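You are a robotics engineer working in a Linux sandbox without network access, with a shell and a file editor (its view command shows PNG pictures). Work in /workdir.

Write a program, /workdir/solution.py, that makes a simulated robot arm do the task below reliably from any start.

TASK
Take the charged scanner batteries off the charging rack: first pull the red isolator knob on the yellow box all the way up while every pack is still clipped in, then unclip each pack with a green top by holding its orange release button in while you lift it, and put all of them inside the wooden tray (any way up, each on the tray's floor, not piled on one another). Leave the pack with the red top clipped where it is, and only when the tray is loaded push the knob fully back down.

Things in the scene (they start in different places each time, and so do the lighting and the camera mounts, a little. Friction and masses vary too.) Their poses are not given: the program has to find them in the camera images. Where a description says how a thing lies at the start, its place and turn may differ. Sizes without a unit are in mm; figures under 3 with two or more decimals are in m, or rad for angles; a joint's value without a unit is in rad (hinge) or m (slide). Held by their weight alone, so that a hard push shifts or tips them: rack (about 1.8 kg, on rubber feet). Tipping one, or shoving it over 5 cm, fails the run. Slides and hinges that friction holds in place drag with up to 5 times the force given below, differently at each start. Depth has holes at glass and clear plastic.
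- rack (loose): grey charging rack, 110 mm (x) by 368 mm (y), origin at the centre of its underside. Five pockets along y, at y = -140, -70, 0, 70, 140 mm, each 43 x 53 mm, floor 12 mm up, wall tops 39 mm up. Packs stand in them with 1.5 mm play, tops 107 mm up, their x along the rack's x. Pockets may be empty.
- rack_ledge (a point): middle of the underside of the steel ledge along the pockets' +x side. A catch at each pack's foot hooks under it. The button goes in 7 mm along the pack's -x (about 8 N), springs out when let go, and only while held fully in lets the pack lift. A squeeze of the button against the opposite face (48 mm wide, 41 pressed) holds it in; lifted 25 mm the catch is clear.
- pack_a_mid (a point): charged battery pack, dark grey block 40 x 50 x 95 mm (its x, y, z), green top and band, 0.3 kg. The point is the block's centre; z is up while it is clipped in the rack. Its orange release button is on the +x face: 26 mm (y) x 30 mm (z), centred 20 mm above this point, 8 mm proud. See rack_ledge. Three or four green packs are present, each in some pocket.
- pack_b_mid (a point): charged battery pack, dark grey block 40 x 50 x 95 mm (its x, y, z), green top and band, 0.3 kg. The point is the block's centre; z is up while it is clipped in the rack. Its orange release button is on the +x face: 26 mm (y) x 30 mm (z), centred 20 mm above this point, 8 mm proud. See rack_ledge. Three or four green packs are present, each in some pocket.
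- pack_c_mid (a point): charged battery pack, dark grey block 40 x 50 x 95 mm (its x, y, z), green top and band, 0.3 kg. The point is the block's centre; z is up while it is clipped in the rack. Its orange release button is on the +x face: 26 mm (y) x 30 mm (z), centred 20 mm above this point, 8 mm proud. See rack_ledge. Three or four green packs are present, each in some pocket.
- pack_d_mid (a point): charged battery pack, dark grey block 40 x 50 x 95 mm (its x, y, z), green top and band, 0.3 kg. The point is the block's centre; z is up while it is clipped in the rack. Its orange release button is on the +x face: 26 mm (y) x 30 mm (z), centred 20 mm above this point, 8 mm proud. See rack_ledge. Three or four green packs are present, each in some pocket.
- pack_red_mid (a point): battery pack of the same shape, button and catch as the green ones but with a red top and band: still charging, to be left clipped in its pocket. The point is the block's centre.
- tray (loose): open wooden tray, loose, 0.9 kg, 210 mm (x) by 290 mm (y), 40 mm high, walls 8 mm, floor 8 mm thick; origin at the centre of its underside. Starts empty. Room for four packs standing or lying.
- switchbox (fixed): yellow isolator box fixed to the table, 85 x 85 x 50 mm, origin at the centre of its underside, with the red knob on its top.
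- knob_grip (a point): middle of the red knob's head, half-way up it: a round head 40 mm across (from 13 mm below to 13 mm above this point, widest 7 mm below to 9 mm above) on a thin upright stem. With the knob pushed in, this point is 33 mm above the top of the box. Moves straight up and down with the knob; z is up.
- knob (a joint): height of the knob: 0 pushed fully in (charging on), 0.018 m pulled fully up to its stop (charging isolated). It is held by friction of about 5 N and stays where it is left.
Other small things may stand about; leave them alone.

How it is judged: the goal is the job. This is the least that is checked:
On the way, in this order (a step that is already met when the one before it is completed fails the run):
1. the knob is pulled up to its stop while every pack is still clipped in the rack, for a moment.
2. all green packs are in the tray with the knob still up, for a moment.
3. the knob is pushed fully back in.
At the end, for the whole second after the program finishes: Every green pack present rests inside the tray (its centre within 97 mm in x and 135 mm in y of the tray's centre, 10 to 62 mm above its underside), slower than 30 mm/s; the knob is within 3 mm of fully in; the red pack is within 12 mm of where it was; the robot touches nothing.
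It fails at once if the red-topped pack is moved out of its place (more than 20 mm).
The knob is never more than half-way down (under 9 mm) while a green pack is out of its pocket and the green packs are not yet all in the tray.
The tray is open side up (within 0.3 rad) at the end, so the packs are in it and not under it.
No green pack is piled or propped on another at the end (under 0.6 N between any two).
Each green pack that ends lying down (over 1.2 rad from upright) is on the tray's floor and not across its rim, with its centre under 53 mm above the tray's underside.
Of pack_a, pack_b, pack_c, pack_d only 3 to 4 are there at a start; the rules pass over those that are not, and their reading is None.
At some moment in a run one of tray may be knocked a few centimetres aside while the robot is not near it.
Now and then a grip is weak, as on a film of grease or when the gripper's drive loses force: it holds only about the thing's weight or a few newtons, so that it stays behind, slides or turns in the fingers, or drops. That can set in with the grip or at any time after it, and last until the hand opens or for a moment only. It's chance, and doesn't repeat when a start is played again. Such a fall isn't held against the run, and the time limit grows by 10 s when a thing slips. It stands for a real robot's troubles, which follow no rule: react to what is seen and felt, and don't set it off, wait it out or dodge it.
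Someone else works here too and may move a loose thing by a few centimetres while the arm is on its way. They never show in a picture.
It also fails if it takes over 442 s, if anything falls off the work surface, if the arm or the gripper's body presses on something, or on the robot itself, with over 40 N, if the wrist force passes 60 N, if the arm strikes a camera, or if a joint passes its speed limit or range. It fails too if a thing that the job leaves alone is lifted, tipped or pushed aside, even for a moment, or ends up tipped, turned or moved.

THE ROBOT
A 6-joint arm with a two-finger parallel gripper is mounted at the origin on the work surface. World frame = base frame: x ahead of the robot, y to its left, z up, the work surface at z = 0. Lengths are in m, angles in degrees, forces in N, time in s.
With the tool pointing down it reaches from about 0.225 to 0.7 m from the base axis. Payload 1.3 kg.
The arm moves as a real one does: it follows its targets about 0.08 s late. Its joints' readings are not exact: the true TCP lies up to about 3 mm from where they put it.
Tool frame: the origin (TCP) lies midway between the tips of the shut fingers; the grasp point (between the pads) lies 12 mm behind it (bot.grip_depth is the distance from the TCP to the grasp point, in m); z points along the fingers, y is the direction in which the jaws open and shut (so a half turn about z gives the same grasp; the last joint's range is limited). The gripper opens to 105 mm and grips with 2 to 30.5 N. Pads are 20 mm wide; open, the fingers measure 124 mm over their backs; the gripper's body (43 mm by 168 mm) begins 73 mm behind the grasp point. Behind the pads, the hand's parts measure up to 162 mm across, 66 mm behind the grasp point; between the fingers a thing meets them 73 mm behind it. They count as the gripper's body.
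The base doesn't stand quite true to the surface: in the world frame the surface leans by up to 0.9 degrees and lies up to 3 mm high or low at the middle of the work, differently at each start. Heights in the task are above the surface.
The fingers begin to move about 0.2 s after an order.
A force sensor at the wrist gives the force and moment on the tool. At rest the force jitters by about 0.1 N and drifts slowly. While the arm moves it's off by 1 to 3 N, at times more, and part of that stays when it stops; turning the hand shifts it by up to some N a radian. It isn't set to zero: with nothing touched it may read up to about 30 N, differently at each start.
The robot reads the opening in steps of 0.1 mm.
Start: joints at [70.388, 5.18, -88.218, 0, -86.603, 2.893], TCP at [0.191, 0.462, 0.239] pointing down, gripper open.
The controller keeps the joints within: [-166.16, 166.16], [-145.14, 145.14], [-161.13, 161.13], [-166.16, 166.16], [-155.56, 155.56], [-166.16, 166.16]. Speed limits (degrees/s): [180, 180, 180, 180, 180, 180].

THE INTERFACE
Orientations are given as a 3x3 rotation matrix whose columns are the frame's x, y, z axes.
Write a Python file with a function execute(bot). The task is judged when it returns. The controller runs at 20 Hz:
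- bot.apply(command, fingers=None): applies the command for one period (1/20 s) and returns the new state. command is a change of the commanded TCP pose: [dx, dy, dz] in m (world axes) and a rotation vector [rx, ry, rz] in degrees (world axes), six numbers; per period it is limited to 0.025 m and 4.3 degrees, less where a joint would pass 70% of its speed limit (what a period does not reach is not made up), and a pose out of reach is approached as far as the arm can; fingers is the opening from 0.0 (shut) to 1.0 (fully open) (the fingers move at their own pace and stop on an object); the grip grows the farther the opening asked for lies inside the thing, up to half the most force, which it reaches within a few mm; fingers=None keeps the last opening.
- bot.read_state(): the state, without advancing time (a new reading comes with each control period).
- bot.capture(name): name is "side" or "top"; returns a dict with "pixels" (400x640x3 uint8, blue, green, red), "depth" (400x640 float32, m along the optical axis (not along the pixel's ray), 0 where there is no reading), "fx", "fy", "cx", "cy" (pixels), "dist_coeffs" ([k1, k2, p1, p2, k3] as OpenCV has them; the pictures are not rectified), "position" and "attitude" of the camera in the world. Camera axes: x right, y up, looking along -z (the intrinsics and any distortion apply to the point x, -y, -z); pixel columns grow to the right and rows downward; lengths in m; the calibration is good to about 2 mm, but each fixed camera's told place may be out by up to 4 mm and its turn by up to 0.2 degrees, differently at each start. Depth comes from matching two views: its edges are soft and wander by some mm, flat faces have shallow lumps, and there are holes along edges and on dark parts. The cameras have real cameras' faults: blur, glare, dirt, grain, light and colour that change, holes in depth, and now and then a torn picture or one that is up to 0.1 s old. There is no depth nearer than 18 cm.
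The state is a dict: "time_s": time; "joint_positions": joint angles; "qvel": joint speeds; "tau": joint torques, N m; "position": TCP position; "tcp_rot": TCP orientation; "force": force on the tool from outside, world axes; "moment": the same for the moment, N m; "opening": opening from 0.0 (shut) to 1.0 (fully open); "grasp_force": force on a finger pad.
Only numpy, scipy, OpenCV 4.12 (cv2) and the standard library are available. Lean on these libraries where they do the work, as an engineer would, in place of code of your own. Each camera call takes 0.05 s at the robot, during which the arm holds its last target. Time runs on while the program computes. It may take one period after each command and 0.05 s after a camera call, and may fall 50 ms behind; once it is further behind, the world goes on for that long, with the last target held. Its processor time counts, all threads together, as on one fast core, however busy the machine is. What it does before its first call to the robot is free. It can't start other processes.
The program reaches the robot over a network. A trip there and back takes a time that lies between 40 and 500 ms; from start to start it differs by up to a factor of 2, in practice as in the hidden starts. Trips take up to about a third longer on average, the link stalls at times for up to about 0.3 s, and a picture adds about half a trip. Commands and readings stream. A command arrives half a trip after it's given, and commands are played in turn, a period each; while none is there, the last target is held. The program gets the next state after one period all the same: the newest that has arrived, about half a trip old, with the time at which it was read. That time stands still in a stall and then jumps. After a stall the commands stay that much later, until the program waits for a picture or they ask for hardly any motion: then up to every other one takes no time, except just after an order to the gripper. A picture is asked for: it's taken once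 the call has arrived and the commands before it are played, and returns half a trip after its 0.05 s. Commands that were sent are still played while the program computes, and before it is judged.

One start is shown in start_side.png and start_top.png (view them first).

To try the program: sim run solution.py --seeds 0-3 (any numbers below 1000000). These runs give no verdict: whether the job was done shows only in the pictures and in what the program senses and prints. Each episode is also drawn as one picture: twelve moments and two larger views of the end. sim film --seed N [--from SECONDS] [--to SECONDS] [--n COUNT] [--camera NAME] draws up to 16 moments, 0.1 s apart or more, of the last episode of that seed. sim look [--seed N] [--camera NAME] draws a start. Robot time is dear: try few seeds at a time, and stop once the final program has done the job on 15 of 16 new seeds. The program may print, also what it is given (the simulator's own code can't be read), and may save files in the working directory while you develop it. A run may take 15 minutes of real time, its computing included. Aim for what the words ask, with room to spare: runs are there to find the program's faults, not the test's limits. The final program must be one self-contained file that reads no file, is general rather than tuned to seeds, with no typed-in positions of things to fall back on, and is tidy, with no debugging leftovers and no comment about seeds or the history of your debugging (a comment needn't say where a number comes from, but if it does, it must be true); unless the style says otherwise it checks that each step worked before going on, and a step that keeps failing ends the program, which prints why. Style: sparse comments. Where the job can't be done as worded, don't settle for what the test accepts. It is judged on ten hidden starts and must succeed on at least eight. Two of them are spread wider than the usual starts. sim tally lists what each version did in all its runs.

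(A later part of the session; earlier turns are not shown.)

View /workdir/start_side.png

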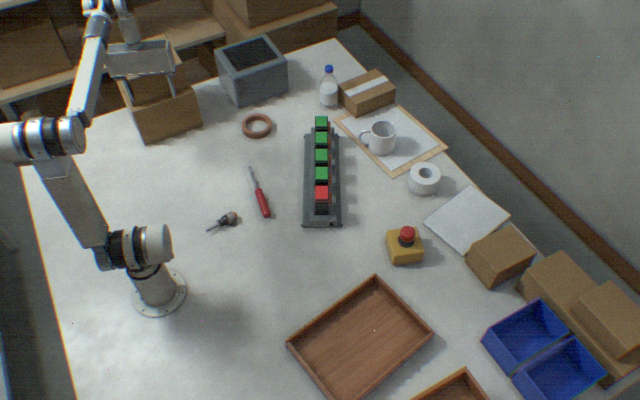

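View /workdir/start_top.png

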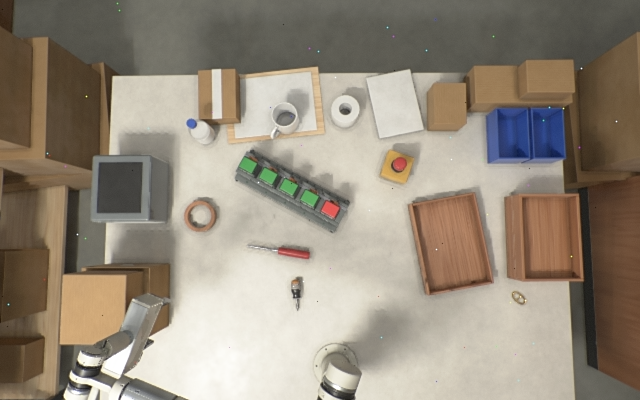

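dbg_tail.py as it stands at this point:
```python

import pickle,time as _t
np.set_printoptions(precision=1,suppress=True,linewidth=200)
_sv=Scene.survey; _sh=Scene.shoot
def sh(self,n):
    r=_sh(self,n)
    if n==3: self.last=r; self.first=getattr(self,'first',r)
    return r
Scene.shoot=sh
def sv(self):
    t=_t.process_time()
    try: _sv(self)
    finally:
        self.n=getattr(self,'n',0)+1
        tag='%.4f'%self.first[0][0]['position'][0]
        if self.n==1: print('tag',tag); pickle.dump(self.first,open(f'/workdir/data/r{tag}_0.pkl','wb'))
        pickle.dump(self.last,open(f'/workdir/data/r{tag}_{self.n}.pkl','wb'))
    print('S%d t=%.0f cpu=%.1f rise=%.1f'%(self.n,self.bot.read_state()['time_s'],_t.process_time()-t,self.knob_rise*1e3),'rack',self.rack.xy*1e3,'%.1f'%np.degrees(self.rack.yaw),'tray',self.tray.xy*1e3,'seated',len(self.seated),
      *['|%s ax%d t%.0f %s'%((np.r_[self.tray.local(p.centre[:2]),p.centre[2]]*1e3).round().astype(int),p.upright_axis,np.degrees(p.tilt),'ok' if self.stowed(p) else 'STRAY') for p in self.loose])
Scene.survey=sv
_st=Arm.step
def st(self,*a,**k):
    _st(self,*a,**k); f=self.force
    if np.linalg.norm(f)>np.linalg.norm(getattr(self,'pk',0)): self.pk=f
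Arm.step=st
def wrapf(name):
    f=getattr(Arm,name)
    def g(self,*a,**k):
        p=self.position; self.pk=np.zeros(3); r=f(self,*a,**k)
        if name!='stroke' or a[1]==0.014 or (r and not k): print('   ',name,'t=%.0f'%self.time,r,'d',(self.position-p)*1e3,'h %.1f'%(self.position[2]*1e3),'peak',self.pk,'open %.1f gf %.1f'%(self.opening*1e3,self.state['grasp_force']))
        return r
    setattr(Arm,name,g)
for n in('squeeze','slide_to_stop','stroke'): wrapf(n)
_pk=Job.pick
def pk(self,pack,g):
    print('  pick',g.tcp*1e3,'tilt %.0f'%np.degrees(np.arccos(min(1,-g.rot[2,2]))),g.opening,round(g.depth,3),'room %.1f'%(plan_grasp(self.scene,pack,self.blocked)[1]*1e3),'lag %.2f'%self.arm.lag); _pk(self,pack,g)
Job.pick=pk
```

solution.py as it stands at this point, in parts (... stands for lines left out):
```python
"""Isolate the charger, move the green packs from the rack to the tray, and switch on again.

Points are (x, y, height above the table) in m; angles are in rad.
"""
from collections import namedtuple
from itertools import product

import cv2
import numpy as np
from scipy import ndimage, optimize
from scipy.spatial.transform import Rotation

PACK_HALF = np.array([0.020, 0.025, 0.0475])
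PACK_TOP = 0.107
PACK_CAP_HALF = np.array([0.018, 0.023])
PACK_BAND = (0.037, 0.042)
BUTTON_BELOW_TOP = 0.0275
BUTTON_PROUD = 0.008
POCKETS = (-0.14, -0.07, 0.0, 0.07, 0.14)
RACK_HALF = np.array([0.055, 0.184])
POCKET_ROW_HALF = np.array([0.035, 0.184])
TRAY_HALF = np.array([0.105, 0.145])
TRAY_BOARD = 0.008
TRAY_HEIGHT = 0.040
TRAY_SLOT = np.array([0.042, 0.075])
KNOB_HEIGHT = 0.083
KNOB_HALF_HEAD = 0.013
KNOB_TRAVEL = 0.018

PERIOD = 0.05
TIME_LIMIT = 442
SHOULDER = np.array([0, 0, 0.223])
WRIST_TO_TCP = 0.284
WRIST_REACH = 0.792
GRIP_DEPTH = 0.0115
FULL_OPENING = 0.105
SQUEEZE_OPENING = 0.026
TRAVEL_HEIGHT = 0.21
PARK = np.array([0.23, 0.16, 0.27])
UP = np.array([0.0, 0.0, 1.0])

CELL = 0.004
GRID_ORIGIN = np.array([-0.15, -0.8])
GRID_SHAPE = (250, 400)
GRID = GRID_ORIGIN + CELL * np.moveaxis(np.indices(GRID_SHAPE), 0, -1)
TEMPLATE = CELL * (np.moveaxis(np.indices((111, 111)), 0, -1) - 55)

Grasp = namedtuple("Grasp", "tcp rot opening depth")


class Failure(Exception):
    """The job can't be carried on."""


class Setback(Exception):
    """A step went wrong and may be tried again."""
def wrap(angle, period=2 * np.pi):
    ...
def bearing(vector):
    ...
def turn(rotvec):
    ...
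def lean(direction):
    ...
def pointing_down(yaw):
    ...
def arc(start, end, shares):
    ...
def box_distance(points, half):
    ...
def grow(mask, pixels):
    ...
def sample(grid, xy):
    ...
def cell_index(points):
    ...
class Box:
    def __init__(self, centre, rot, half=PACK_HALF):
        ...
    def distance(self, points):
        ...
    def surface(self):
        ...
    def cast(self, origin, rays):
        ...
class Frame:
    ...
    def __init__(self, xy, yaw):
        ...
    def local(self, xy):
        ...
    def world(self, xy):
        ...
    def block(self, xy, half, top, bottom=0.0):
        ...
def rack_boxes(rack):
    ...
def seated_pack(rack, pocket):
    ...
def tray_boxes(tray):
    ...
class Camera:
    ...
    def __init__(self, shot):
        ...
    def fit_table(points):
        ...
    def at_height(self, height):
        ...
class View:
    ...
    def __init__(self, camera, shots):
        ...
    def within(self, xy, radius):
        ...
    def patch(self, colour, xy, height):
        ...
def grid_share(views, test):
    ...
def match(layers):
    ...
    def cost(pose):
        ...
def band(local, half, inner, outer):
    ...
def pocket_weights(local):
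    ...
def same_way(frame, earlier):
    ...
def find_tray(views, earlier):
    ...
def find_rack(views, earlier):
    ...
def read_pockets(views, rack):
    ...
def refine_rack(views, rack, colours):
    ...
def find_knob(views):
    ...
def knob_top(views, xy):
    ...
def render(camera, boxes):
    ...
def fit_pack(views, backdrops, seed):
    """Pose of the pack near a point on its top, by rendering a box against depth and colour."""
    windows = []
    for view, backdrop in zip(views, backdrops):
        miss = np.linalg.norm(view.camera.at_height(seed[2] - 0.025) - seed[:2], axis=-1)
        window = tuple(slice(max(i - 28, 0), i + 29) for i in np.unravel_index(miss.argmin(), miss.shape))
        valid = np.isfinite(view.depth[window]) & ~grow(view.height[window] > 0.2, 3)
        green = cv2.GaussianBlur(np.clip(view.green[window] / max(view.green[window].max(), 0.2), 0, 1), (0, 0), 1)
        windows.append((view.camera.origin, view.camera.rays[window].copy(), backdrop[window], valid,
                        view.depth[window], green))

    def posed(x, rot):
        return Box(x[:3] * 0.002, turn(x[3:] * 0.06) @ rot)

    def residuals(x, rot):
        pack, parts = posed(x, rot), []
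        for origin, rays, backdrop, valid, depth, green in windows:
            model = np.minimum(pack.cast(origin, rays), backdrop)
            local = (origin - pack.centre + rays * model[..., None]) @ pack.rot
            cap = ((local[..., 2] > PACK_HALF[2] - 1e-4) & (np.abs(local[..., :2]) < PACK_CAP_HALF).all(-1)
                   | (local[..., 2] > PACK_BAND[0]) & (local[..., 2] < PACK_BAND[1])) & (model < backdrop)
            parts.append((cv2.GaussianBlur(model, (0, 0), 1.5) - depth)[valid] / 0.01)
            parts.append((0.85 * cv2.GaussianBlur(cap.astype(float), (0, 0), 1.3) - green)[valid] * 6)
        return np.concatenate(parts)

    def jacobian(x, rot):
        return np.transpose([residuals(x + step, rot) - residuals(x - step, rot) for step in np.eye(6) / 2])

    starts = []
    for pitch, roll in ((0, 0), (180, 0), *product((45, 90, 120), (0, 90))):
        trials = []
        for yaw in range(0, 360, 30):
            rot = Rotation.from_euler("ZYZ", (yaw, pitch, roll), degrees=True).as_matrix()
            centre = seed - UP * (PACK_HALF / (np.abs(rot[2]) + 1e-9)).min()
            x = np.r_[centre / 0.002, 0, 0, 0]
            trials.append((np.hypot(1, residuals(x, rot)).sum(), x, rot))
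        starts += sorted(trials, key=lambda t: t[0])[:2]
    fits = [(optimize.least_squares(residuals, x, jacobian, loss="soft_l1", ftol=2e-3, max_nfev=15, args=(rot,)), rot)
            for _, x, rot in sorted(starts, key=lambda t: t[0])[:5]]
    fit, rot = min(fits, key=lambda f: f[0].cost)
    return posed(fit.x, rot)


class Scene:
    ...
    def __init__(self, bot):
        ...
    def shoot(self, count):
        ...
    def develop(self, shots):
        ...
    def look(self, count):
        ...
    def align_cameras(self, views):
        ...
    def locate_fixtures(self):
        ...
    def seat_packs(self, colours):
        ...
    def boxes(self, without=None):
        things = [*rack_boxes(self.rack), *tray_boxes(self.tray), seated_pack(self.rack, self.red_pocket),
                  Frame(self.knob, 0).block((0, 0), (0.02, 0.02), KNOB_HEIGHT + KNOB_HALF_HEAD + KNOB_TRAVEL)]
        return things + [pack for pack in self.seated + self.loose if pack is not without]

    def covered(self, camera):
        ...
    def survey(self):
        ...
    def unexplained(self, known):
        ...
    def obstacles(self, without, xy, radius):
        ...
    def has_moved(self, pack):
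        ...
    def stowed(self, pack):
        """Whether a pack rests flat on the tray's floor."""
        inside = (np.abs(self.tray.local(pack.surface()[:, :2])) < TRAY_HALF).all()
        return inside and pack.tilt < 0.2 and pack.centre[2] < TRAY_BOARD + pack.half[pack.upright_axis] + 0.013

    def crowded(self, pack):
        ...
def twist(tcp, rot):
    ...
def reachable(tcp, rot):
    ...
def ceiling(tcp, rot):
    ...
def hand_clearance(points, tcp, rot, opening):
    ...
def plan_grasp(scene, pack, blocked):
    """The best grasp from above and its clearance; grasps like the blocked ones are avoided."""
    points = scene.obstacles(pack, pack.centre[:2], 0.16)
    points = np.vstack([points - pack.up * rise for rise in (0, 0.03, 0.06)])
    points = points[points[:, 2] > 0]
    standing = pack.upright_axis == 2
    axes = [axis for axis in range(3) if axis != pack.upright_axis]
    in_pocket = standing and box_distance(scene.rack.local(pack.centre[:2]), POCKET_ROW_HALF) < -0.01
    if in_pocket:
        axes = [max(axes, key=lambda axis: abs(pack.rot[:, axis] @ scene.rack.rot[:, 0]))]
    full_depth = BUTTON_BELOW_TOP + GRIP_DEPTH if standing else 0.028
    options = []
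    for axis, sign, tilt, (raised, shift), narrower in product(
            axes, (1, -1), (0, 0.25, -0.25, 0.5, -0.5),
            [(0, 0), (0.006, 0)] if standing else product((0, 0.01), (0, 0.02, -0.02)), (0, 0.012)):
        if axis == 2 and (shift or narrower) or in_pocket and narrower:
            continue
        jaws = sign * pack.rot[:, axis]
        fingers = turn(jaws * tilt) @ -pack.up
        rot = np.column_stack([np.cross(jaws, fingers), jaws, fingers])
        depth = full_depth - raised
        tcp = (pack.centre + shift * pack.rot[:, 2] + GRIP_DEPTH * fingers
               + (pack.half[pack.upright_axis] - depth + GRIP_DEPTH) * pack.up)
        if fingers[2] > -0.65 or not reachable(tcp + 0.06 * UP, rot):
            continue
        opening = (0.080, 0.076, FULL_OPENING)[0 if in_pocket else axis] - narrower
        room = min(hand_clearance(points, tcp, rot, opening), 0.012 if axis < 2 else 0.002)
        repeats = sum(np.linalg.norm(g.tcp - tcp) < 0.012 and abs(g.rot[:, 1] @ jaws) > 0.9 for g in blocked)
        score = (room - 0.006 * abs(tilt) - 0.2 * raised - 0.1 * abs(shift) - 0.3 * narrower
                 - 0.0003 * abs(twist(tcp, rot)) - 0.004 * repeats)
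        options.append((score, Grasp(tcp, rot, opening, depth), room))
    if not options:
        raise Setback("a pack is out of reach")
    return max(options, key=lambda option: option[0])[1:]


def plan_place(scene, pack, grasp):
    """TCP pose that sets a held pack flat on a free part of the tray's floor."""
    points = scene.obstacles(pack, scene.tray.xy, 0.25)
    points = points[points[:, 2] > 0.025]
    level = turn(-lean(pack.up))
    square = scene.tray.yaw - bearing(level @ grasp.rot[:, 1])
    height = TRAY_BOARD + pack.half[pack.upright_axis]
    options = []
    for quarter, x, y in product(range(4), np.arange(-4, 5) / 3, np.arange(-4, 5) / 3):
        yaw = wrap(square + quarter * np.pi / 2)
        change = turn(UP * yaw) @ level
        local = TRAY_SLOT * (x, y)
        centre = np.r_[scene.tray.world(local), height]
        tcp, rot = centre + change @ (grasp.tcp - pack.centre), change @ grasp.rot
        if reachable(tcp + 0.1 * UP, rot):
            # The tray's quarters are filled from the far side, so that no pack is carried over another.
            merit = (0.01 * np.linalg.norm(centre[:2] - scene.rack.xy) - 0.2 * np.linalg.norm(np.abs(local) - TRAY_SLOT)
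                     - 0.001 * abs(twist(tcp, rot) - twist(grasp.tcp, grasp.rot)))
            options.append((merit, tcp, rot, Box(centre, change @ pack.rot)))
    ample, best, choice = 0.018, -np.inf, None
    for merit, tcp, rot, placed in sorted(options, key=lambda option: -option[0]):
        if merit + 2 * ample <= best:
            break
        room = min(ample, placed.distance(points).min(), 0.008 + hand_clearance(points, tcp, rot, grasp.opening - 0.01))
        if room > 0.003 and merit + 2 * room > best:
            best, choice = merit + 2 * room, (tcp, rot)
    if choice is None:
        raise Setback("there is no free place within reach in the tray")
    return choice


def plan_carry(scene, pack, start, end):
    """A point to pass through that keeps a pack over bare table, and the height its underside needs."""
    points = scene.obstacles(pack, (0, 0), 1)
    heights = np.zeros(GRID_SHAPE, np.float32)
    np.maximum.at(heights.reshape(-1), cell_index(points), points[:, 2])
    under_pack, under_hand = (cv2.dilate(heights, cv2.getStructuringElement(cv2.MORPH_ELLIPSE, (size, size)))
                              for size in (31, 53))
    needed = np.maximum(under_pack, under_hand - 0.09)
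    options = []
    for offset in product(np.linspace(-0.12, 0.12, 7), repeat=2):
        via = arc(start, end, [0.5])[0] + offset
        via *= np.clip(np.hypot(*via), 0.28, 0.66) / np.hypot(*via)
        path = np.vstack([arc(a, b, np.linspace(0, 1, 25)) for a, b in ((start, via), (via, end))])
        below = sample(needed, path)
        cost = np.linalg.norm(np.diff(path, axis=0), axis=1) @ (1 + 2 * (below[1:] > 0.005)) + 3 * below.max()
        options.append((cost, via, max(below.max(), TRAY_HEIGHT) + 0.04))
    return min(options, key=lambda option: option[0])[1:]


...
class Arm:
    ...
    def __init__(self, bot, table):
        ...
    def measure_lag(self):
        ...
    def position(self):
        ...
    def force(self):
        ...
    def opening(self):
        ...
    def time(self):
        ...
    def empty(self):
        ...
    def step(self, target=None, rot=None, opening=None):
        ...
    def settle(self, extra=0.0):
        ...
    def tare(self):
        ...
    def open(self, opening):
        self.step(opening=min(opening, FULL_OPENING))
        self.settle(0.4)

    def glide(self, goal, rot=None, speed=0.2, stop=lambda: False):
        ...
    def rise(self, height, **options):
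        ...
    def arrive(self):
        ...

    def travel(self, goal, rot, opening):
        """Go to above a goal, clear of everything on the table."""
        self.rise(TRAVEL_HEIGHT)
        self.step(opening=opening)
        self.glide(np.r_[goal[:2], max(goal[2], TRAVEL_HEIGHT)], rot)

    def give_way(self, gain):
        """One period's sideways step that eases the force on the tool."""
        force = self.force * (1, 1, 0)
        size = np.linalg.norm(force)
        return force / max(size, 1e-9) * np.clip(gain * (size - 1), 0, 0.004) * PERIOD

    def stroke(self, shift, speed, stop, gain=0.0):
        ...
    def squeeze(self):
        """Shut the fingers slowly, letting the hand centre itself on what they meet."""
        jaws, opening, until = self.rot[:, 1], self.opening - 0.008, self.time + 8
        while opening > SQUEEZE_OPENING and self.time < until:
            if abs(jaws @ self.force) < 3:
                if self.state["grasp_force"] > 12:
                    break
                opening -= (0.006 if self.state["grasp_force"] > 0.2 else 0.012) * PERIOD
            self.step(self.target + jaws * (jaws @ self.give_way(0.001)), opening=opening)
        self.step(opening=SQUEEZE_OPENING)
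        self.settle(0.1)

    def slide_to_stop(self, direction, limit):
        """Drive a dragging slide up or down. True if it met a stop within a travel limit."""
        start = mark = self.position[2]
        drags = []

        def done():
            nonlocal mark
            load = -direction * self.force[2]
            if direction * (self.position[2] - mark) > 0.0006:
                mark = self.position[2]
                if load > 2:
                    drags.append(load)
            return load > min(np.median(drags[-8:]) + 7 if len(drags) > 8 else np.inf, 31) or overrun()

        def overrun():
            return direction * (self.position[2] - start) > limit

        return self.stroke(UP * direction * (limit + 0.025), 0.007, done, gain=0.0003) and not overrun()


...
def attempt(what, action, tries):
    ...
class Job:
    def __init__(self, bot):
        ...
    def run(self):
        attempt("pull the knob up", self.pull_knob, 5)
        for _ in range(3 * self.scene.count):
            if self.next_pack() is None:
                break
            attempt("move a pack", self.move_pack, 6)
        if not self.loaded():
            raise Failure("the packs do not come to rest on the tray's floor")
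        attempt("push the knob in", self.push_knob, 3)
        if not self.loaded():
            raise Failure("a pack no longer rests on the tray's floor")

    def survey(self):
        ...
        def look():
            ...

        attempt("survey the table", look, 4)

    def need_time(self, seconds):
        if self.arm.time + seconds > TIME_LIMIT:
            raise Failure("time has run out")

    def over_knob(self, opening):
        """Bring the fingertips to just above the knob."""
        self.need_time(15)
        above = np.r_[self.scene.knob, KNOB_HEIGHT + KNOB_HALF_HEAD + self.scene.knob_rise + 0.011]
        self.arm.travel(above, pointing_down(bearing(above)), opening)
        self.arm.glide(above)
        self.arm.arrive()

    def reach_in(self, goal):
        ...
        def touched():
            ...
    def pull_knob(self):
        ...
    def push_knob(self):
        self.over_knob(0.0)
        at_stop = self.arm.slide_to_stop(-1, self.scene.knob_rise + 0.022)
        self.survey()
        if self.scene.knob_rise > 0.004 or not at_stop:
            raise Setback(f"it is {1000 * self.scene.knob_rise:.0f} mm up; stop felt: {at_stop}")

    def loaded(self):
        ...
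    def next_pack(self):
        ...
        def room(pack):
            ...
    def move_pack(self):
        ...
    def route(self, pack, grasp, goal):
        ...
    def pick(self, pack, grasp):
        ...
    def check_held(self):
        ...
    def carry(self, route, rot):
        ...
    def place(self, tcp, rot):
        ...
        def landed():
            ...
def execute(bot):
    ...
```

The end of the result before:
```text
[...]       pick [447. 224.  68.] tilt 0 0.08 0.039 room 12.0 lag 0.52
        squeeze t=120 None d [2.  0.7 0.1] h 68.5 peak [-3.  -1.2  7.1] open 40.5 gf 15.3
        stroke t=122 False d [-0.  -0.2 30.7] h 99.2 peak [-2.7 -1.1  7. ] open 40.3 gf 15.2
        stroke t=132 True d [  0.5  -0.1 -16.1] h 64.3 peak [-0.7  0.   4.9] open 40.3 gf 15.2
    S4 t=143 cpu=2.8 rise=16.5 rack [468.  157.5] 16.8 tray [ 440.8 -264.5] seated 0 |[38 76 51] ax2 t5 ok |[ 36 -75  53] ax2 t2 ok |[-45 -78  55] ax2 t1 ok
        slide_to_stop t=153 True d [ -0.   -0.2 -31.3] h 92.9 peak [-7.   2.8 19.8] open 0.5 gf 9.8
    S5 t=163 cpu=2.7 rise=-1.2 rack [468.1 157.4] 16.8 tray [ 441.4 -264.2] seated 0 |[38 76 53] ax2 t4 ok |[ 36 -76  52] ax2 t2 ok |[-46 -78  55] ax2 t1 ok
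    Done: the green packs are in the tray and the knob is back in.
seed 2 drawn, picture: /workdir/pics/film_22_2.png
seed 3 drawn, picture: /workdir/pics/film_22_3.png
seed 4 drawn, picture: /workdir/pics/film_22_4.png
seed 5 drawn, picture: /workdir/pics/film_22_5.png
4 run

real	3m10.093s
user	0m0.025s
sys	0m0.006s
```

```bash
cd /workdir; python3 - <<'E'
s=open('solution.py').read()
def rep(a,b):
    global s
    assert s.count(a)==1,a
    s=s.replace(a,b)
rep('''    fits = [(optimize.least_squares(residuals, x, jacobian, loss="soft_l1", ftol=2e-3, max_nfev=15, args=(rot,)), rot)
            for _, x, rot in sorted(starts, key=lambda t: t[0])[:5]]
    fit, rot = min(fits, key=lambda f: f[0].cost)
    return posed(fit.x, rot)
''','''    fits = [refine(centre, rot) for _, centre, rot in sorted(starts, key=first)[:4]]
    best = min(fits, key=first)[1]
    fits += [refine(best.centre, levelled @ best.rot @ turn(UP * roll))
             for levelled, roll in ((turn(-lean(best.up)), 0), (np.eye(3), np.pi / 2))]
    return min(fits, key=first)[1]
''')
rep('''            x = np.r_[centre / 0.002, 0, 0, 0]
            trials.append((np.hypot(1, residuals(x, rot)).sum(), x, rot))
        starts += sorted(trials, key=lambda t: t[0])[:2]
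''','''            trials.append((np.hypot(1, residuals(np.zeros(6), centre, rot)).sum(), centre, rot))
        starts += sorted(trials, key=first)[:2]
''')
rep('''    def posed(x, rot):
        return Box(x[:3] * 0.002, turn(x[3:] * 0.06) @ rot)

    def residuals(x, rot):
        pack, parts = posed(x, rot), []
''','''    def posed(x, centre, rot):
        return Box(centre + x[:3] * 0.003, turn(x[3:] * 0.1) @ rot)

    def residuals(x, *start):
        pack, parts = posed(x, *start), []
''')
rep('''    def jacobian(x, rot):
        return np.transpose([residuals(x + step, rot) - residuals(x - step, rot) for step in np.eye(6) / 2])
''','''    def jacobian(x, *start):
        return np.transpose([residuals(x + step, *start) - residuals(x - step, *start) for step in np.eye(6) / 2])

    def refine(*start):
        fit = optimize.least_squares(residuals, np.zeros(6), jacobian, loss="soft_l1", x_scale=4, ftol=1e-3,
                                     xtol=0.01, max_nfev=15, args=start)
        return fit.cost, posed(fit.x, *start)
''')
rep("from itertools import product\n","from itertools import product\nfrom operator import itemgetter\n")
rep('''"tcp rot opening depth")\n''','''"tcp rot opening depth")\nfirst = itemgetter(0)\n''')
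s=s.replace("key=lambda option: option[0]","key=first").replace("key=lambda option: -option[0]","key=first, reverse=True")
rep('''    def give_way(self, gain):''','''    def give_way(self, gain, tolerated=1.0):''')
rep("gain * (size - 1)","gain * (size - tolerated)")
rep('''            if abs(jaws @ self.force) < 3:
                if self.state["grasp_force"] > 12:
                    break
                opening -= (0.006 if self.state["grasp_force"] > 0.2 else 0.012) * PERIOD
            self.step(self.target + jaws * (jaws @ self.give_way(0.001)), opening=opening)
''','''            grip = self.state["grasp_force"]
            # Until it is pressed in, a button pushes even a well-centred hand aside.
            tolerated = 2 if grip > 12 else 4.5
            if abs(jaws @ self.force) < tolerated + 2:
                if grip > 12:
                    break
                opening -= (0.007 if grip > 0.2 else 0.013) * PERIOD
            self.step(self.target + jaws * (jaws @ self.give_way(0.0007, tolerated)), opening=opening)
''')
rep('''    def slide_to_stop(self''','''    def touch_down(self, limit):
        """Height at which the fingertips meet something below."""
        if not self.stroke(-limit * UP, 0.008, lambda: self.force[2] > 3):
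            raise Setback("nothing was felt below the fingers")
        self.settle()
        return self.position[2]

    def correct_height(self, error):
        self.table = self.table + UP * error
        self.target = self.target - UP * error

    def slide_to_stop(self''')
rep('''        attempt("pull the knob up"''','''        attempt("feel the knob's top", self.feel_knob, 2)
        attempt("pull the knob up"''')
rep('''    def over_knob(self, opening):''','''    def over_knob(self, opening, gap=0.008):''')
rep('''KNOB_HEIGHT + KNOB_HALF_HEAD + self.scene.knob_rise + 0.011]
        self.arm.travel(above, pointing_down(bearing(above)), opening)
        self.arm.glide(above)
        self.arm.arrive()
''','''KNOB_TOP + self.scene.knob_rise + gap]
        if np.linalg.norm(self.arm.target[:2] - self.scene.knob) > 0.01:
            self.arm.travel(above, pointing_down(bearing(above)), opening)
        self.arm.glide(above)
        self.arm.open(opening)
        self.arm.arrive()

    def feel_knob(self):
        """Correct the cameras' idea of the table's height by touching the pushed-in knob."""
        self.over_knob(0.0, gap=0.015)
        self.arm.correct_height(self.arm.touch_down(0.038) - KNOB_TOP)
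''')
rep("KNOB_HEIGHT + KNOB_HALF_HEAD + KNOB_TRAVEL","KNOB_TOP + KNOB_TRAVEL")
rep("KNOB_HALF_HEAD = 0.013","KNOB_TOP = 0.096")
rep('''        at_stop = self.arm.slide_to_stop(-1, self.scene.knob_rise + 0.022)
''','''        self.arm.slide_to_stop(-1, self.scene.knob_rise + 0.014)
        self.arm.settle()
        at_stop = abs(self.arm.position[2] - KNOB_TOP) < 0.0015
''')
rep('''        self.step(opening=min(opening, FULL_OPENING))
        self.settle(0.4)
''','''        opening, until = min(opening, FULL_OPENING), self.time + 2
        self.step(opening=opening)
        while abs(self.opening - opening) > 0.002 and self.time < until:
            self.step()
''')
rep('''        return inside and pack.tilt < 0.2 and''','''        level = pack.tilt < (0.3 if pack.upright_axis == 2 else 0.2)
        return inside and level and''')
open('solution.py','w').write(s)
E
sed -i "s/for n in('squeeze',/for n in('touch_down','squeeze',/" dbg_tail.py
cat > drop_tail.py <<'E'

# test harness: lets go of packs at random moments of the carry, to exercise the recovery
_ca=Job.carry; _st2=Arm.step
def ca(self,route,rot):
    if not hasattr(self,'rng'): self.rng=np.random.default_rng(int(self.scene.cameras[0].origin[2]*1e3)); self.drops=0
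    if self.drops<3 and (self.drops==0 or self.rng.random()<.7):
        self.drops+=1; self.arm.cnt=int(self.rng.uniform(5,85))
    _ca(self,route,rot)
def st2(self,target=None,rot=None,opening=None):
    c=getattr(self,'cnt',None)
    if c is not None:
        self.cnt-=1
        if c==0: opening=.056; print('  DROP at',self.target*1e3)
        if c==-10: opening=SQUEEZE_OPENING; self.cnt=None
    _st2(self,target,rot,opening)
Job.carry=ca; Arm.step=st2
E
python3 rp.py 0.4040:4,5 0.4051:5; cat solution.py dbg_tail.py drop_tail.py > drop.py; time sim run drop.py --seeds 6-8
```

```text
0.4040 4 3.2 [(array([-41.1,  77.4,  55.2]), 2, 2, 85, True), (array([-38.7, -75.5,  54.7]), 2, 4, 87, True), (array([ 46.1, -74.6,  54.2]), 2, 5, -90, True)]
0.4040 5 2.9 [(array([ 37.7, -73.9,  53.8]), 2, 11, 84, True), (array([-39.2, -73.3,  52. ]), 2, 1, -86, True), (array([-41.1,  76.7,  55.2]), 2, 2, 89, True)]
0.4051 5 3.0 [(array([-39.4, -68.3,  53.5]), 2, 1, -86, True), (array([-39.2,  79.8,  50.1]), 2, 7, -73, True), (array([ 46.1, -77.2,  51.6]), 2, 4, 80, True)]
seed 6: ran (319.89 s, 27.58 s of it while the program computed)
  peaks (forces smoothed over 0.04 s; joint_speed as a share of its limit): {'wrist_N': 28.56, 'joint_speed': 0.5}; upsets: ['tray knocked at 9.2 s']
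  printed:
        stroke t=15 True d [ -0.1  -0.2 -21.8] h 91.4 peak [-4.1  1.1  5.8] open 0.5 gf 2.8
        touch_down t=15 0.09129327847074106 d [ -0.   -0.2 -21.9] h 91.3 peak [-7.5  2.  11.5] open 0.5 gf 5.6
        squeeze t=22 None d [-0.  -0.1 -0. ] h 70.6 peak [0.2 0.5 0.7] open 39.5 gf 15.2
        slide_to_stop t=26 True d [ 0.2 -0.  18.2] h 88.8 peak [ -1.2  -0.5 -15. ] open 39.5 gf 15.3
    tag 0.4507
    S1 t=34 cpu=1.5 rise=17.2 rack [618.4 279.6] 21.0 tray [ 488.6 -283.4] seated 4
      pick [668.6 148.9  68. ] tilt 0 0.08 0.039 room 12.0 lag 0.42
        squeeze t=46 None d [-0.1 -0.1  0.1] h 69.2 peak [-3.6 -0.7  3.9] open 40.6 gf 15.2
        stroke t=48 False d [-0.6 -0.1 31. ] h 100.1 peak [-3.8 -0.8  3.7] open 40.5 gf 15.2
      DROP at [592.6 119.5 136. ]
    S2 t=58 cpu=1.8 rise=17.0 rack [618.3 279.8] 21.0 tray [ 488.6 -283.4] seated 3 |[-345   30   21] ax0 t3 STRAY
    Could not move a pack: it dropped on the way
      pick [477.2  62.2  12.8] tilt 3 0.076 0.028 room 12.0 lag 0.42
        squeeze t=67 None d [-0.  0. -0.] h 13.9 peak [-0.9  0.8 -0.1] open 50.3 gf 15.1
        stroke t=69 False d [ 0.2  0.  30.3] h 44.2 peak [ 0.5 -0.1 -4.5] open 50.3 gf 15.0
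      DROP at [477.2  62.2  94.3]
    S3 t=79 cpu=1.8 rise=18.6 rack [618.6 279.8] 21.0 tray [ 488.5 -283.3] seated 3 |[-352   20   21] ax0 t4 STRAY
    Could not move a pack: it dropped on the way
      pick [464.1  68.4  12.9] tilt 4 0.076 0.028 room 12.0 lag 0.42
        squeeze t=88 None d [-0.  0. -0.] h 12.4 peak [-1.3  0.5  0.3] open 50.0 gf 15.2
        stroke t=91 False d [ 0.1  0.  31.8] h 44.2 peak [-0.4  0.1 -4.4] open 50.0 gf 15.2
        stroke t=100 True d [  0.9  -0.6 -13.5] h 21.8 peak [0.1 1.4 4.6] open 50.0 gf 15.2
    S4 t=110 cpu=1.9 rise=16.9 rack [618.5 280. ] 21.1 tray [ 488.3 -283.2] seated 3 |[ 30 -75  26] ax1 t15 STRAY
      pick [ 418.9 -322.3   32.5] tilt 15 0.08 0.018 room 12.0 lag 0.42
        squeeze t=120 None d [-0.4 -0.7  0.2] h 32.3 peak [-2.5  0.   4.7] open 52.6 gf 14.8
        stroke t=122 False d [ 0.1  0.4 31.6] h 63.8 peak [-2.5  0.1  4.6] open 52.6 gf 14.6
      DROP at [ 418.8 -321.    61. ]
        stroke t=128 True d [-0.8  0.6 -6.5] h 48.7 peak [-0.8  0.5  7.6] open 56.0 gf 2.8
    S5 t=138 cpu=1.8 rise=17.6 rack [618.4 279.9] 21.1 tray [ 488.6 -283.6] seated 3 |[ 28 -84  24] ax1 t14 STRAY
      pick [ 410.4 -321.1   31.1] tilt 14 0.068 0.018 room 11.6 lag 0.42
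        squeeze t=147 None d [-0.2 -0.5  0.2] h 30.8 peak [-1.9  0.   4. ] open 53.0 gf 14.6
        stroke t=150 False d [-0.1  0.2 29.2] h 60.0 peak [-2.1 -0.2  3.9] open 53.0 gf 14.5
        stroke t=157 True d [  0.7  -0.7 -19. ] h 35.7 peak [-0.6 -0.8  4.8] open 52.9 gf 14.5
    S6 t=167 cpu=1.9 rise=17.2 rack [618.3 279.7] 21.0 tray [ 488.3 -283.4] seated 3 |[ 28 -73  25] ax1 t17 STRAY
      pick [ 421.3 -320.2   32. ] tilt 17 0.08 0.018 room 9.7 lag 0.42
        squeeze t=177 None d [-0.3 -0.5  0.1] h 31.7 peak [-1.5  0.3  4. ] open 53.6 gf 14.4
        stroke t=180 False d [ 0.2  0.3 31.2] h 62.9 peak [ 0.2  0.2 -4.3] open 53.6 gf 14.3
        stroke t=187 True d [  0.3  -0.5 -17.2] h 37.2 peak [-0.2 -0.6  5.1] open 53.3 gf 14.4
    S7 t=197 cpu=1.9 rise=16.2 rack [618.4 279.5] 21.0 tray [ 488.3 -283.2] seated 3 |[ 28 -69  26] ax0 t5 ok
      pick [643.5 214.2  68. ] tilt 0 0.08 0.039 room 12.0 lag 0.42
        squeeze t=208 None d [ 0.2 -0.   0.2] h 67.6 peak [-2.5 -0.8  3.5] open 40.5 gf 15.2
        stroke t=211 False d [-0.3 -0.1 31.4] h 99.0 peak [-2.4 -0.8  3.6] open 40.5 gf 15.2
        stroke t=221 True d [  0.7  -0.4 -14.9] h 62.9 peak [-1.2  0.7  4.6] open 40.5 gf 15.2
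    S8 t=231 cpu=2.3 rise=17.5 rack [618.8 280. ] 21.3 tray [ 488.4 -283.3] seated 2 |[ 29 -69  27] ax0 t9 ok |[39 73 54] ax2 t1 ok
      pick [593.4 345.2  68. ] tilt 0 0.08 0.039 room 12.0 lag 0.42
        squeeze t=243 None d [-0.  -0.   0.1] h 67.6 peak [-3.7 -1.6  3.9] open 40.6 gf 15.2
        stroke t=245 False d [-0.4 -0.3 31.5] h 99.1 peak [-3.7 -1.8  4. ] open 40.5 gf 15.2
        stroke t=256 True d [  0.8  -0.3 -15.3] h 62.9 peak [-1.2  0.3  5.3] open 40.6 gf 15.2
    S9 t=266 cpu=2.5 rise=18.0 rack [618.9 279.9] 21.3 tray [ 488.  -283.2] seated 1 |[ 29 -69  26] ax0 t6 ok |[40 73 53] ax2 t2 ok |[-43  72  52] ax2 t3 ok
      pick [568.1 410.4  68. ] tilt 0 0.08 0.039 room 12.0 lag 0.42
        squeeze t=278 None d [ 0.3 -0.1  0.1] h 67.6 peak [-2.6 -1.1  3.4] open 40.6 gf 15.2
        stroke t=280 False d [-0.6  0.  30.1] h 97.7 peak [-2.6 -1.1  3.5] open 40.5 gf 15.2
        stroke t=291 True d [  0.8  -0.4 -14.2] h 63.7 peak [-0.7  2.   6. ] open 40.6 gf 15.2
    S10 t=301 cpu=3.1 rise=18.1 rack [619.2 280. ] 21.1 tray [ 488.  -284.1] seated 0 |[-61 -70  55] ax2 t2 ok |[ 26 -68  26] ax0 t10 ok |[39 73 53] ax2 t1 ok |[-44  73  54] ax2 t1 ok
        slide_to_stop t=309 True d [ -0.5   0.1 -26.5] h 95.9 peak [-3.2  0.9 12. ] open 0.5 gf 6.0
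    S11 t=318 cpu=2.5 rise=-2.2 rack [619.4 279.9] 21.0 tray [ 488.1 -284. ] seated 0 |[-60 -71  56] ax2 t1 ok |[ 27 -69  27] ax0 t6 ok |[-43  73  53] ax2 t2 ok |[40 73 54] ax2 t0 ok
    Done: the green packs are in the tray and the knob is back in.
seed 7: ran (246.57 s, 23.95 s of it while the program computed)
  peaks (forces smoothed over 0.04 s; joint_speed as a share of its limit): {'wrist_N': 36.69, 'joint_speed': 0.51}; upsets: ['tray knocked at 14.6 s']
  printed:
        stroke t=15 True d [ -0.1  -0.3 -18.4] h 93.6 peak [-2.1  0.1  3.4] open 0.5 gf 1.8
        touch_down t=16 0.09350787057018184 d [  0.1  -0.3 -18.5] h 93.5 peak [-7.7  1.9 11.3] open 0.5 gf 5.7
        squeeze t=23 None d [ 0.1  0.2 -0. ] h 69.5 peak [0.3 0.7 0.3] open 39.8 gf 15.2
        slide_to_stop t=27 True d [-0.2 -0.1 16.9] h 86.4 peak [ -1.9  -0.7 -20.2] open 39.8 gf 15.3
    tag 0.3898
    S1 t=36 cpu=1.6 rise=17.9 rack [453.  273.8] 27.3 tray [ 370.1 -150. ] seated 4
      pick [517.2 149.4  68. ] tilt 0 0.08 0.039 room 12.0 lag 0.51
        squeeze t=49 None d [0.5 0.1 0.6] h 68.9 peak [4.5 3.2 1.8] open 40.6 gf 15.1
        stroke t=52 False d [ 5.6  2.6 32.3] h 101.2 peak [ 8.   3.3 -5.2] open 40.3 gf 15.2
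      DROP at [ 421.3 -218.4  109. ]
        stroke t=58 True d [ 0.6 -0.3 -4. ] h 105.2 peak [-0.8 -0.2  3.9] open 30.5 gf 0.0
    S2 t=67 cpu=1.9 rise=17.9 rack [452.3 273.4] 27.1 tray [ 369.5 -149.8] seated 3 |[-53 -45  54] ax2 t1 ok
    Could not move a pack: it dropped on the way
      pick [484.2 211.1  68. ] tilt 0 0.08 0.039 room 12.0 lag 0.51
        squeeze t=80 None d [0.5 0.2 0.6] h 69.0 peak [4.8 2.2 2.1] open 40.6 gf 15.1
        stroke t=83 False d [ 5.4  3.  31.9] h 100.9 peak [ 8.5  4.6 -4.2] open 40.3 gf 15.2
      DROP at [ 284.4 -156.7  136. ]
    S3 t=98 cpu=2.3 rise=17.6 rack [450.8 273.1] 26.9 tray [ 370.7 -149.2] seated 2 |[-58  86  27] ax0 t2 ok |[-53 -45  54] ax2 t1 ok
    Could not move a pack: it dropped on the way
      pick [450.8 273.1  68. ] tilt 0 0.08 0.039 room 12.0 lag 0.51
        squeeze t=110 None d [0.6 0.1 0.6] h 68.6 peak [4.7 2.1 2.3] open 40.6 gf 15.1
        stroke t=112 False d [ 5.1  3.5 32.2] h 100.8 peak [ 8.2  5.2 -4.4] open 40.3 gf 15.2
      DROP at [377.5 236.  136. ]
    S4 t=122 cpu=2.3 rise=15.4 rack [450.5 272.7] 27.6 tray [ 370.9 -149.8] seated 1 |[-57  87  28] ax0 t3 ok |[369 168  37] ax0 t30 STRAY |[-52 -44  53] ax2 t1 ok
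    Could not move a pack: it dropped on the way
      pick [373.4 257.9  30.6] tilt 30 0.076 0.028 room 12.0 lag 0.51
        squeeze t=132 None d [0.1 0.1 0.1] h 30.6 peak [-1.  -0.3  0.7] open 50.4 gf 15.0
        stroke t=134 False d [ 0.1 -0.2 30.8] h 61.4 peak [ 0.2  0.2 -4.1] open 50.4 gf 15.0
        stroke t=143 True d [  0.4  -0.1 -10.4] h 25.4 peak [-1.4 -0.2  4.9] open 50.2 gf 15.1
    S5 t=153 cpu=2.7 rise=17.1 rack [450.1 272.6] 27.3 tray [ 370.8 -149.9] seated 1 |[-56  88  27] ax0 t7 ok |[41 51 34] ax0 t4 ok |[-52 -45  54] ax2 t2 ok
      pick [385.9 397.   68. ] tilt 0 0.08 0.039 room 12.0 lag 0.51
        squeeze t=165 None d [0.4 0.1 0.3] h 68.4 peak [4.5 2.5 2.2] open 40.5 gf 15.1
        stroke t=167 False d [ 1.9  2.2 31.2] h 99.6 peak [ 4.5  3.5 -4.8] open 40.5 gf 15.2
        stroke t=178 True d [  0.5  -0.1 -15.1] h 64.6 peak [-1.1  0.2  5. ] open 40.5 gf 15.1
    S6 t=188 cpu=2.9 rise=17.7 rack [450. 272.] 27.3 tray [ 370.2 -150.4] seated 0 |[-57  86  27] ax0 t3 ok |[41 51 34] ax0 t6 ok |[ 42 -70  55] ax2 t3 ok |[-52 -45  53] ax2 t0 ok
        slide_to_stop t=198 True d [  0.    0.7 -28.3] h 94.5 peak [-6.8  1.8 19.1] open 0.5 gf 9.5
    S7 t=208 cpu=2.9 rise=-2.5 rack [450.1 272. ] 27.4 tray [ 370.  -150.4] seated 0 |[-57  86  28] ax0 t6 ok |[41 51 33] ax0 t3 ok |[-52 -45  56] ax2 t0 ok |[ 43 -71  56] ax2 t1 ok
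    Could not push the knob in: it is -3 mm up; stop felt: False
        slide_to_stop t=216 True d [ 0.1  0.  -7.8] h 94.4 peak [-12.3   3.7  31.4] open 0.5 gf 15.5
    S8 t=227 cpu=2.9 rise=-0.3 rack [450.1 272.1] 27.4 tray [ 370.2 -150.4] seated 0 |[-57  87  28] ax0 t7 ok |[41 51 33] ax0 t3 ok |[ 41 -70  55] ax2 t5 ok |[-52 -44  56] ax2 t1 ok
    Could not push the knob in: it is -0 mm up; stop felt: False
        slide_to_stop t=235 True d [  0.1  -0.2 -10.1] h 94.4 peak [-12.1   5.5  31.3] open 0.5 gf 15.7
    S9 t=245 cpu=2.8 rise=-0.5 rack [450.3 272.4] 27.6 tray [ 370.5 -150.3] seated 0 |[-58  87  27] ax0 t3 ok |[42 51 33] ax0 t2 ok |[ 42 -69  55] ax2 t3 ok |[-52 -45  54] ax2 t1 ok
    Could not push the knob in: it is -1 mm up; stop felt: False
    Stopped: could not push the knob in in 3 tries.
seed 8: ran (230.58 s, 18.95 s of it while the program computed)
  peaks (forces smoothed over 0.04 s; joint_speed as a share of its limit): {'wrist_N': 30.18, 'joint_speed': 0.52}; upsets: ['tray knocked at 29.3 s', 'tray was moved 16 mm at 75.6 s']
  printed:
        stroke t=14 True d [ -0.3  -0.2 -17.1] h 95.8 peak [-2.5  0.8  4.1] open 0.5 gf 1.9
        touch_down t=14 0.09575298387031092 d [ -0.1  -0.2 -17.2] h 95.8 peak [-6.7  2.1 10.5] open 0.5 gf 5.2
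        squeeze t=24 None d [ 1.6  5.2 -0.3] h 70.7 peak [2.5 6.6 0. ] open 39.8 gf 15.2
        slide_to_stop t=28 True d [ 0.1  0.1 17.5] h 88.2 peak [ -2.1  -1.  -20.9] open 39.8 gf 15.2
    tag 0.4357
    S1 t=36 cpu=1.5 rise=16.8 rack [517.2 308.3] 25.9 tray [ 411.9 -286.4] seated 3
      pick [578.4 182.4  68. ] tilt 0 0.08 0.039 room 12.0 lag 0.40
        squeeze t=48 None d [0.4 0.1 0.6] h 69.7 peak [4.6 3.1 2.3] open 40.3 gf 15.2
        stroke t=50 False d [ 3.2  1.3 32.3] h 102.0 peak [ 7.1  2.7 -4. ] open 40.3 gf 15.2
      DROP at [581.  183.5 122.8]
    S2 t=59 cpu=1.5 rise=16.9 rack [516.4 308.3] 26.1 tray [ 411.9 -286.7] seated 2 |[602 114  22] ax1 t8 STRAY
    Could not move a pack: it dropped on the way
      pick [663.8 271.9  18.7] tilt 8 0.08 0.028 room 12.0 lag 0.40
        squeeze t=70 None d [-0.1 -0.  -0.8] h 17.5 peak [ 0.3  0.9 -0.3] open 43.0 gf 14.6
        stroke t=72 False d [-0.  -0.1 31.8] h 49.4 peak [-0.5 -0.1 -3.7] open 43.0 gf 14.6
      DROP at [561.8 -16.9 118.3]
    S3 t=84 cpu=1.7 rise=17.7 rack [516.2 308.2] 25.9 tray [ 420.9 -273.5] seated 2 |[222 -39  21] ax1 t8 STRAY
    Could not move a pack: it dropped on the way
      pick [ 578.9 -116.4   18.5] tilt 15 0.08 0.028 room 12.0 lag 0.40
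        squeeze t=95 None d [ 0.1 -0.1  0.1] h 17.2 peak [-1.3  0.1  1.6] open 43.2 gf 14.7
        stroke t=98 False d [-0.   0.1 29.9] h 47.1 peak [-0.4  0.5 -3.3] open 43.2 gf 14.6
        stroke t=106 True d [  0.7  -0.5 -16.2] h 27.0 peak [-0.7  0.2  4.8] open 43.1 gf 14.7
    S4 t=115 cpu=1.7 rise=17.9 rack [516.4 308.3] 26.0 tray [ 421.5 -273.4] seated 2 |[-28 -81  31] ax1 t2 ok
      pick [547.1 245.4  68. ] tilt 0 0.08 0.039 room 12.0 lag 0.40
        squeeze t=127 None d [0.4 0.1 0.7] h 67.3 peak [4.7 2.1 2.5] open 40.5 gf 15.2
        stroke t=130 False d [ 4.  2. 33.] h 100.3 peak [ 7.6  3.9 -4.1] open 40.5 gf 15.2
      DROP at [ 336.6 -264.5  136. ]
    S5 t=145 cpu=2.1 rise=18.2 rack [514.9 307.3] 25.9 tray [ 420.5 -273.5] seated 1 |[-51 102  46] ax1 t25 STRAY |[-29 -82  32] ax1 t2 ok
    Could not move a pack: it dropped on the way
      pick [ 310.4 -257.    52.8] tilt 25 0.08 0.018 room 11.7 lag 0.40
        squeeze t=155 None d [0.1 0.  0.2] h 52.5 peak [0.  3.5 6.6] open 41.3 gf 15.1
        stroke t=158 False d [ 0.1  0.6 31.5] h 84.0 peak [-0.1  3.4  6.6] open 41.2 gf 15.0
        stroke t=166 True d [  0.7  -0.5 -18.4] h 36.8 peak [-0.1  1.6  5.9] open 41.0 gf 15.0
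    S6 t=175 cpu=2.2 rise=17.8 rack [515.  307.7] 25.9 tray [ 420.7 -272.9] seated 1 |[-31  78  31] ax1 t9 ok |[-29 -81  31] ax1 t2 ok
      pick [484.5 370.6  68. ] tilt 0 0.08 0.039 room 12.0 lag 0.40
        squeeze t=186 None d [0.2 0.3 0.6] h 68.1 peak [5.4 1.2 2.2] open 40.5 gf 15.2
        stroke t=189 False d [ 3.   1.5 31.7] h 99.8 peak [ 6.3  3.9 -3.8] open 40.3 gf 15.2
        stroke t=201 True d [  0.6  -0.3 -16.3] h 62.2 peak [-0.6  0.7  5.1] open 40.5 gf 15.2
    S7 t=211 cpu=2.8 rise=16.3 rack [514.6 306.7] 25.6 tray [ 420.  -273.5] seated 0 |[ 54 -78  54] ax2 t4 ok |[-31  78  33] ax1 t7 ok |[-27 -83  31] ax1 t4 ok
        slide_to_stop t=220 True d [ -0.3  -0.  -26.5] h 95.2 peak [-7.   1.7 19.1] open 0.5 gf 9.5
    S8 t=229 cpu=2.6 rise=-0.1 rack [514.8 306.7] 25.6 tray [ 420.1 -274. ] seated 0 |[ 55 -77  54] ax2 t4 ok |[-31  78  33] ax1 t9 ok |[-27 -82  31] ax1 t4 ok
    Done: the green packs are in the tray and the knob is back in.
seed 6 drawn, picture: /workdir/pics/film_25_6.png
seed 7 drawn, picture: /workdir/pics/film_25_7.png
seed 8 drawn, picture: /workdir/pics/film_25_8.png
3 run

real	6m18.802s
user	0m0.027s
sys	0m0.004s
```

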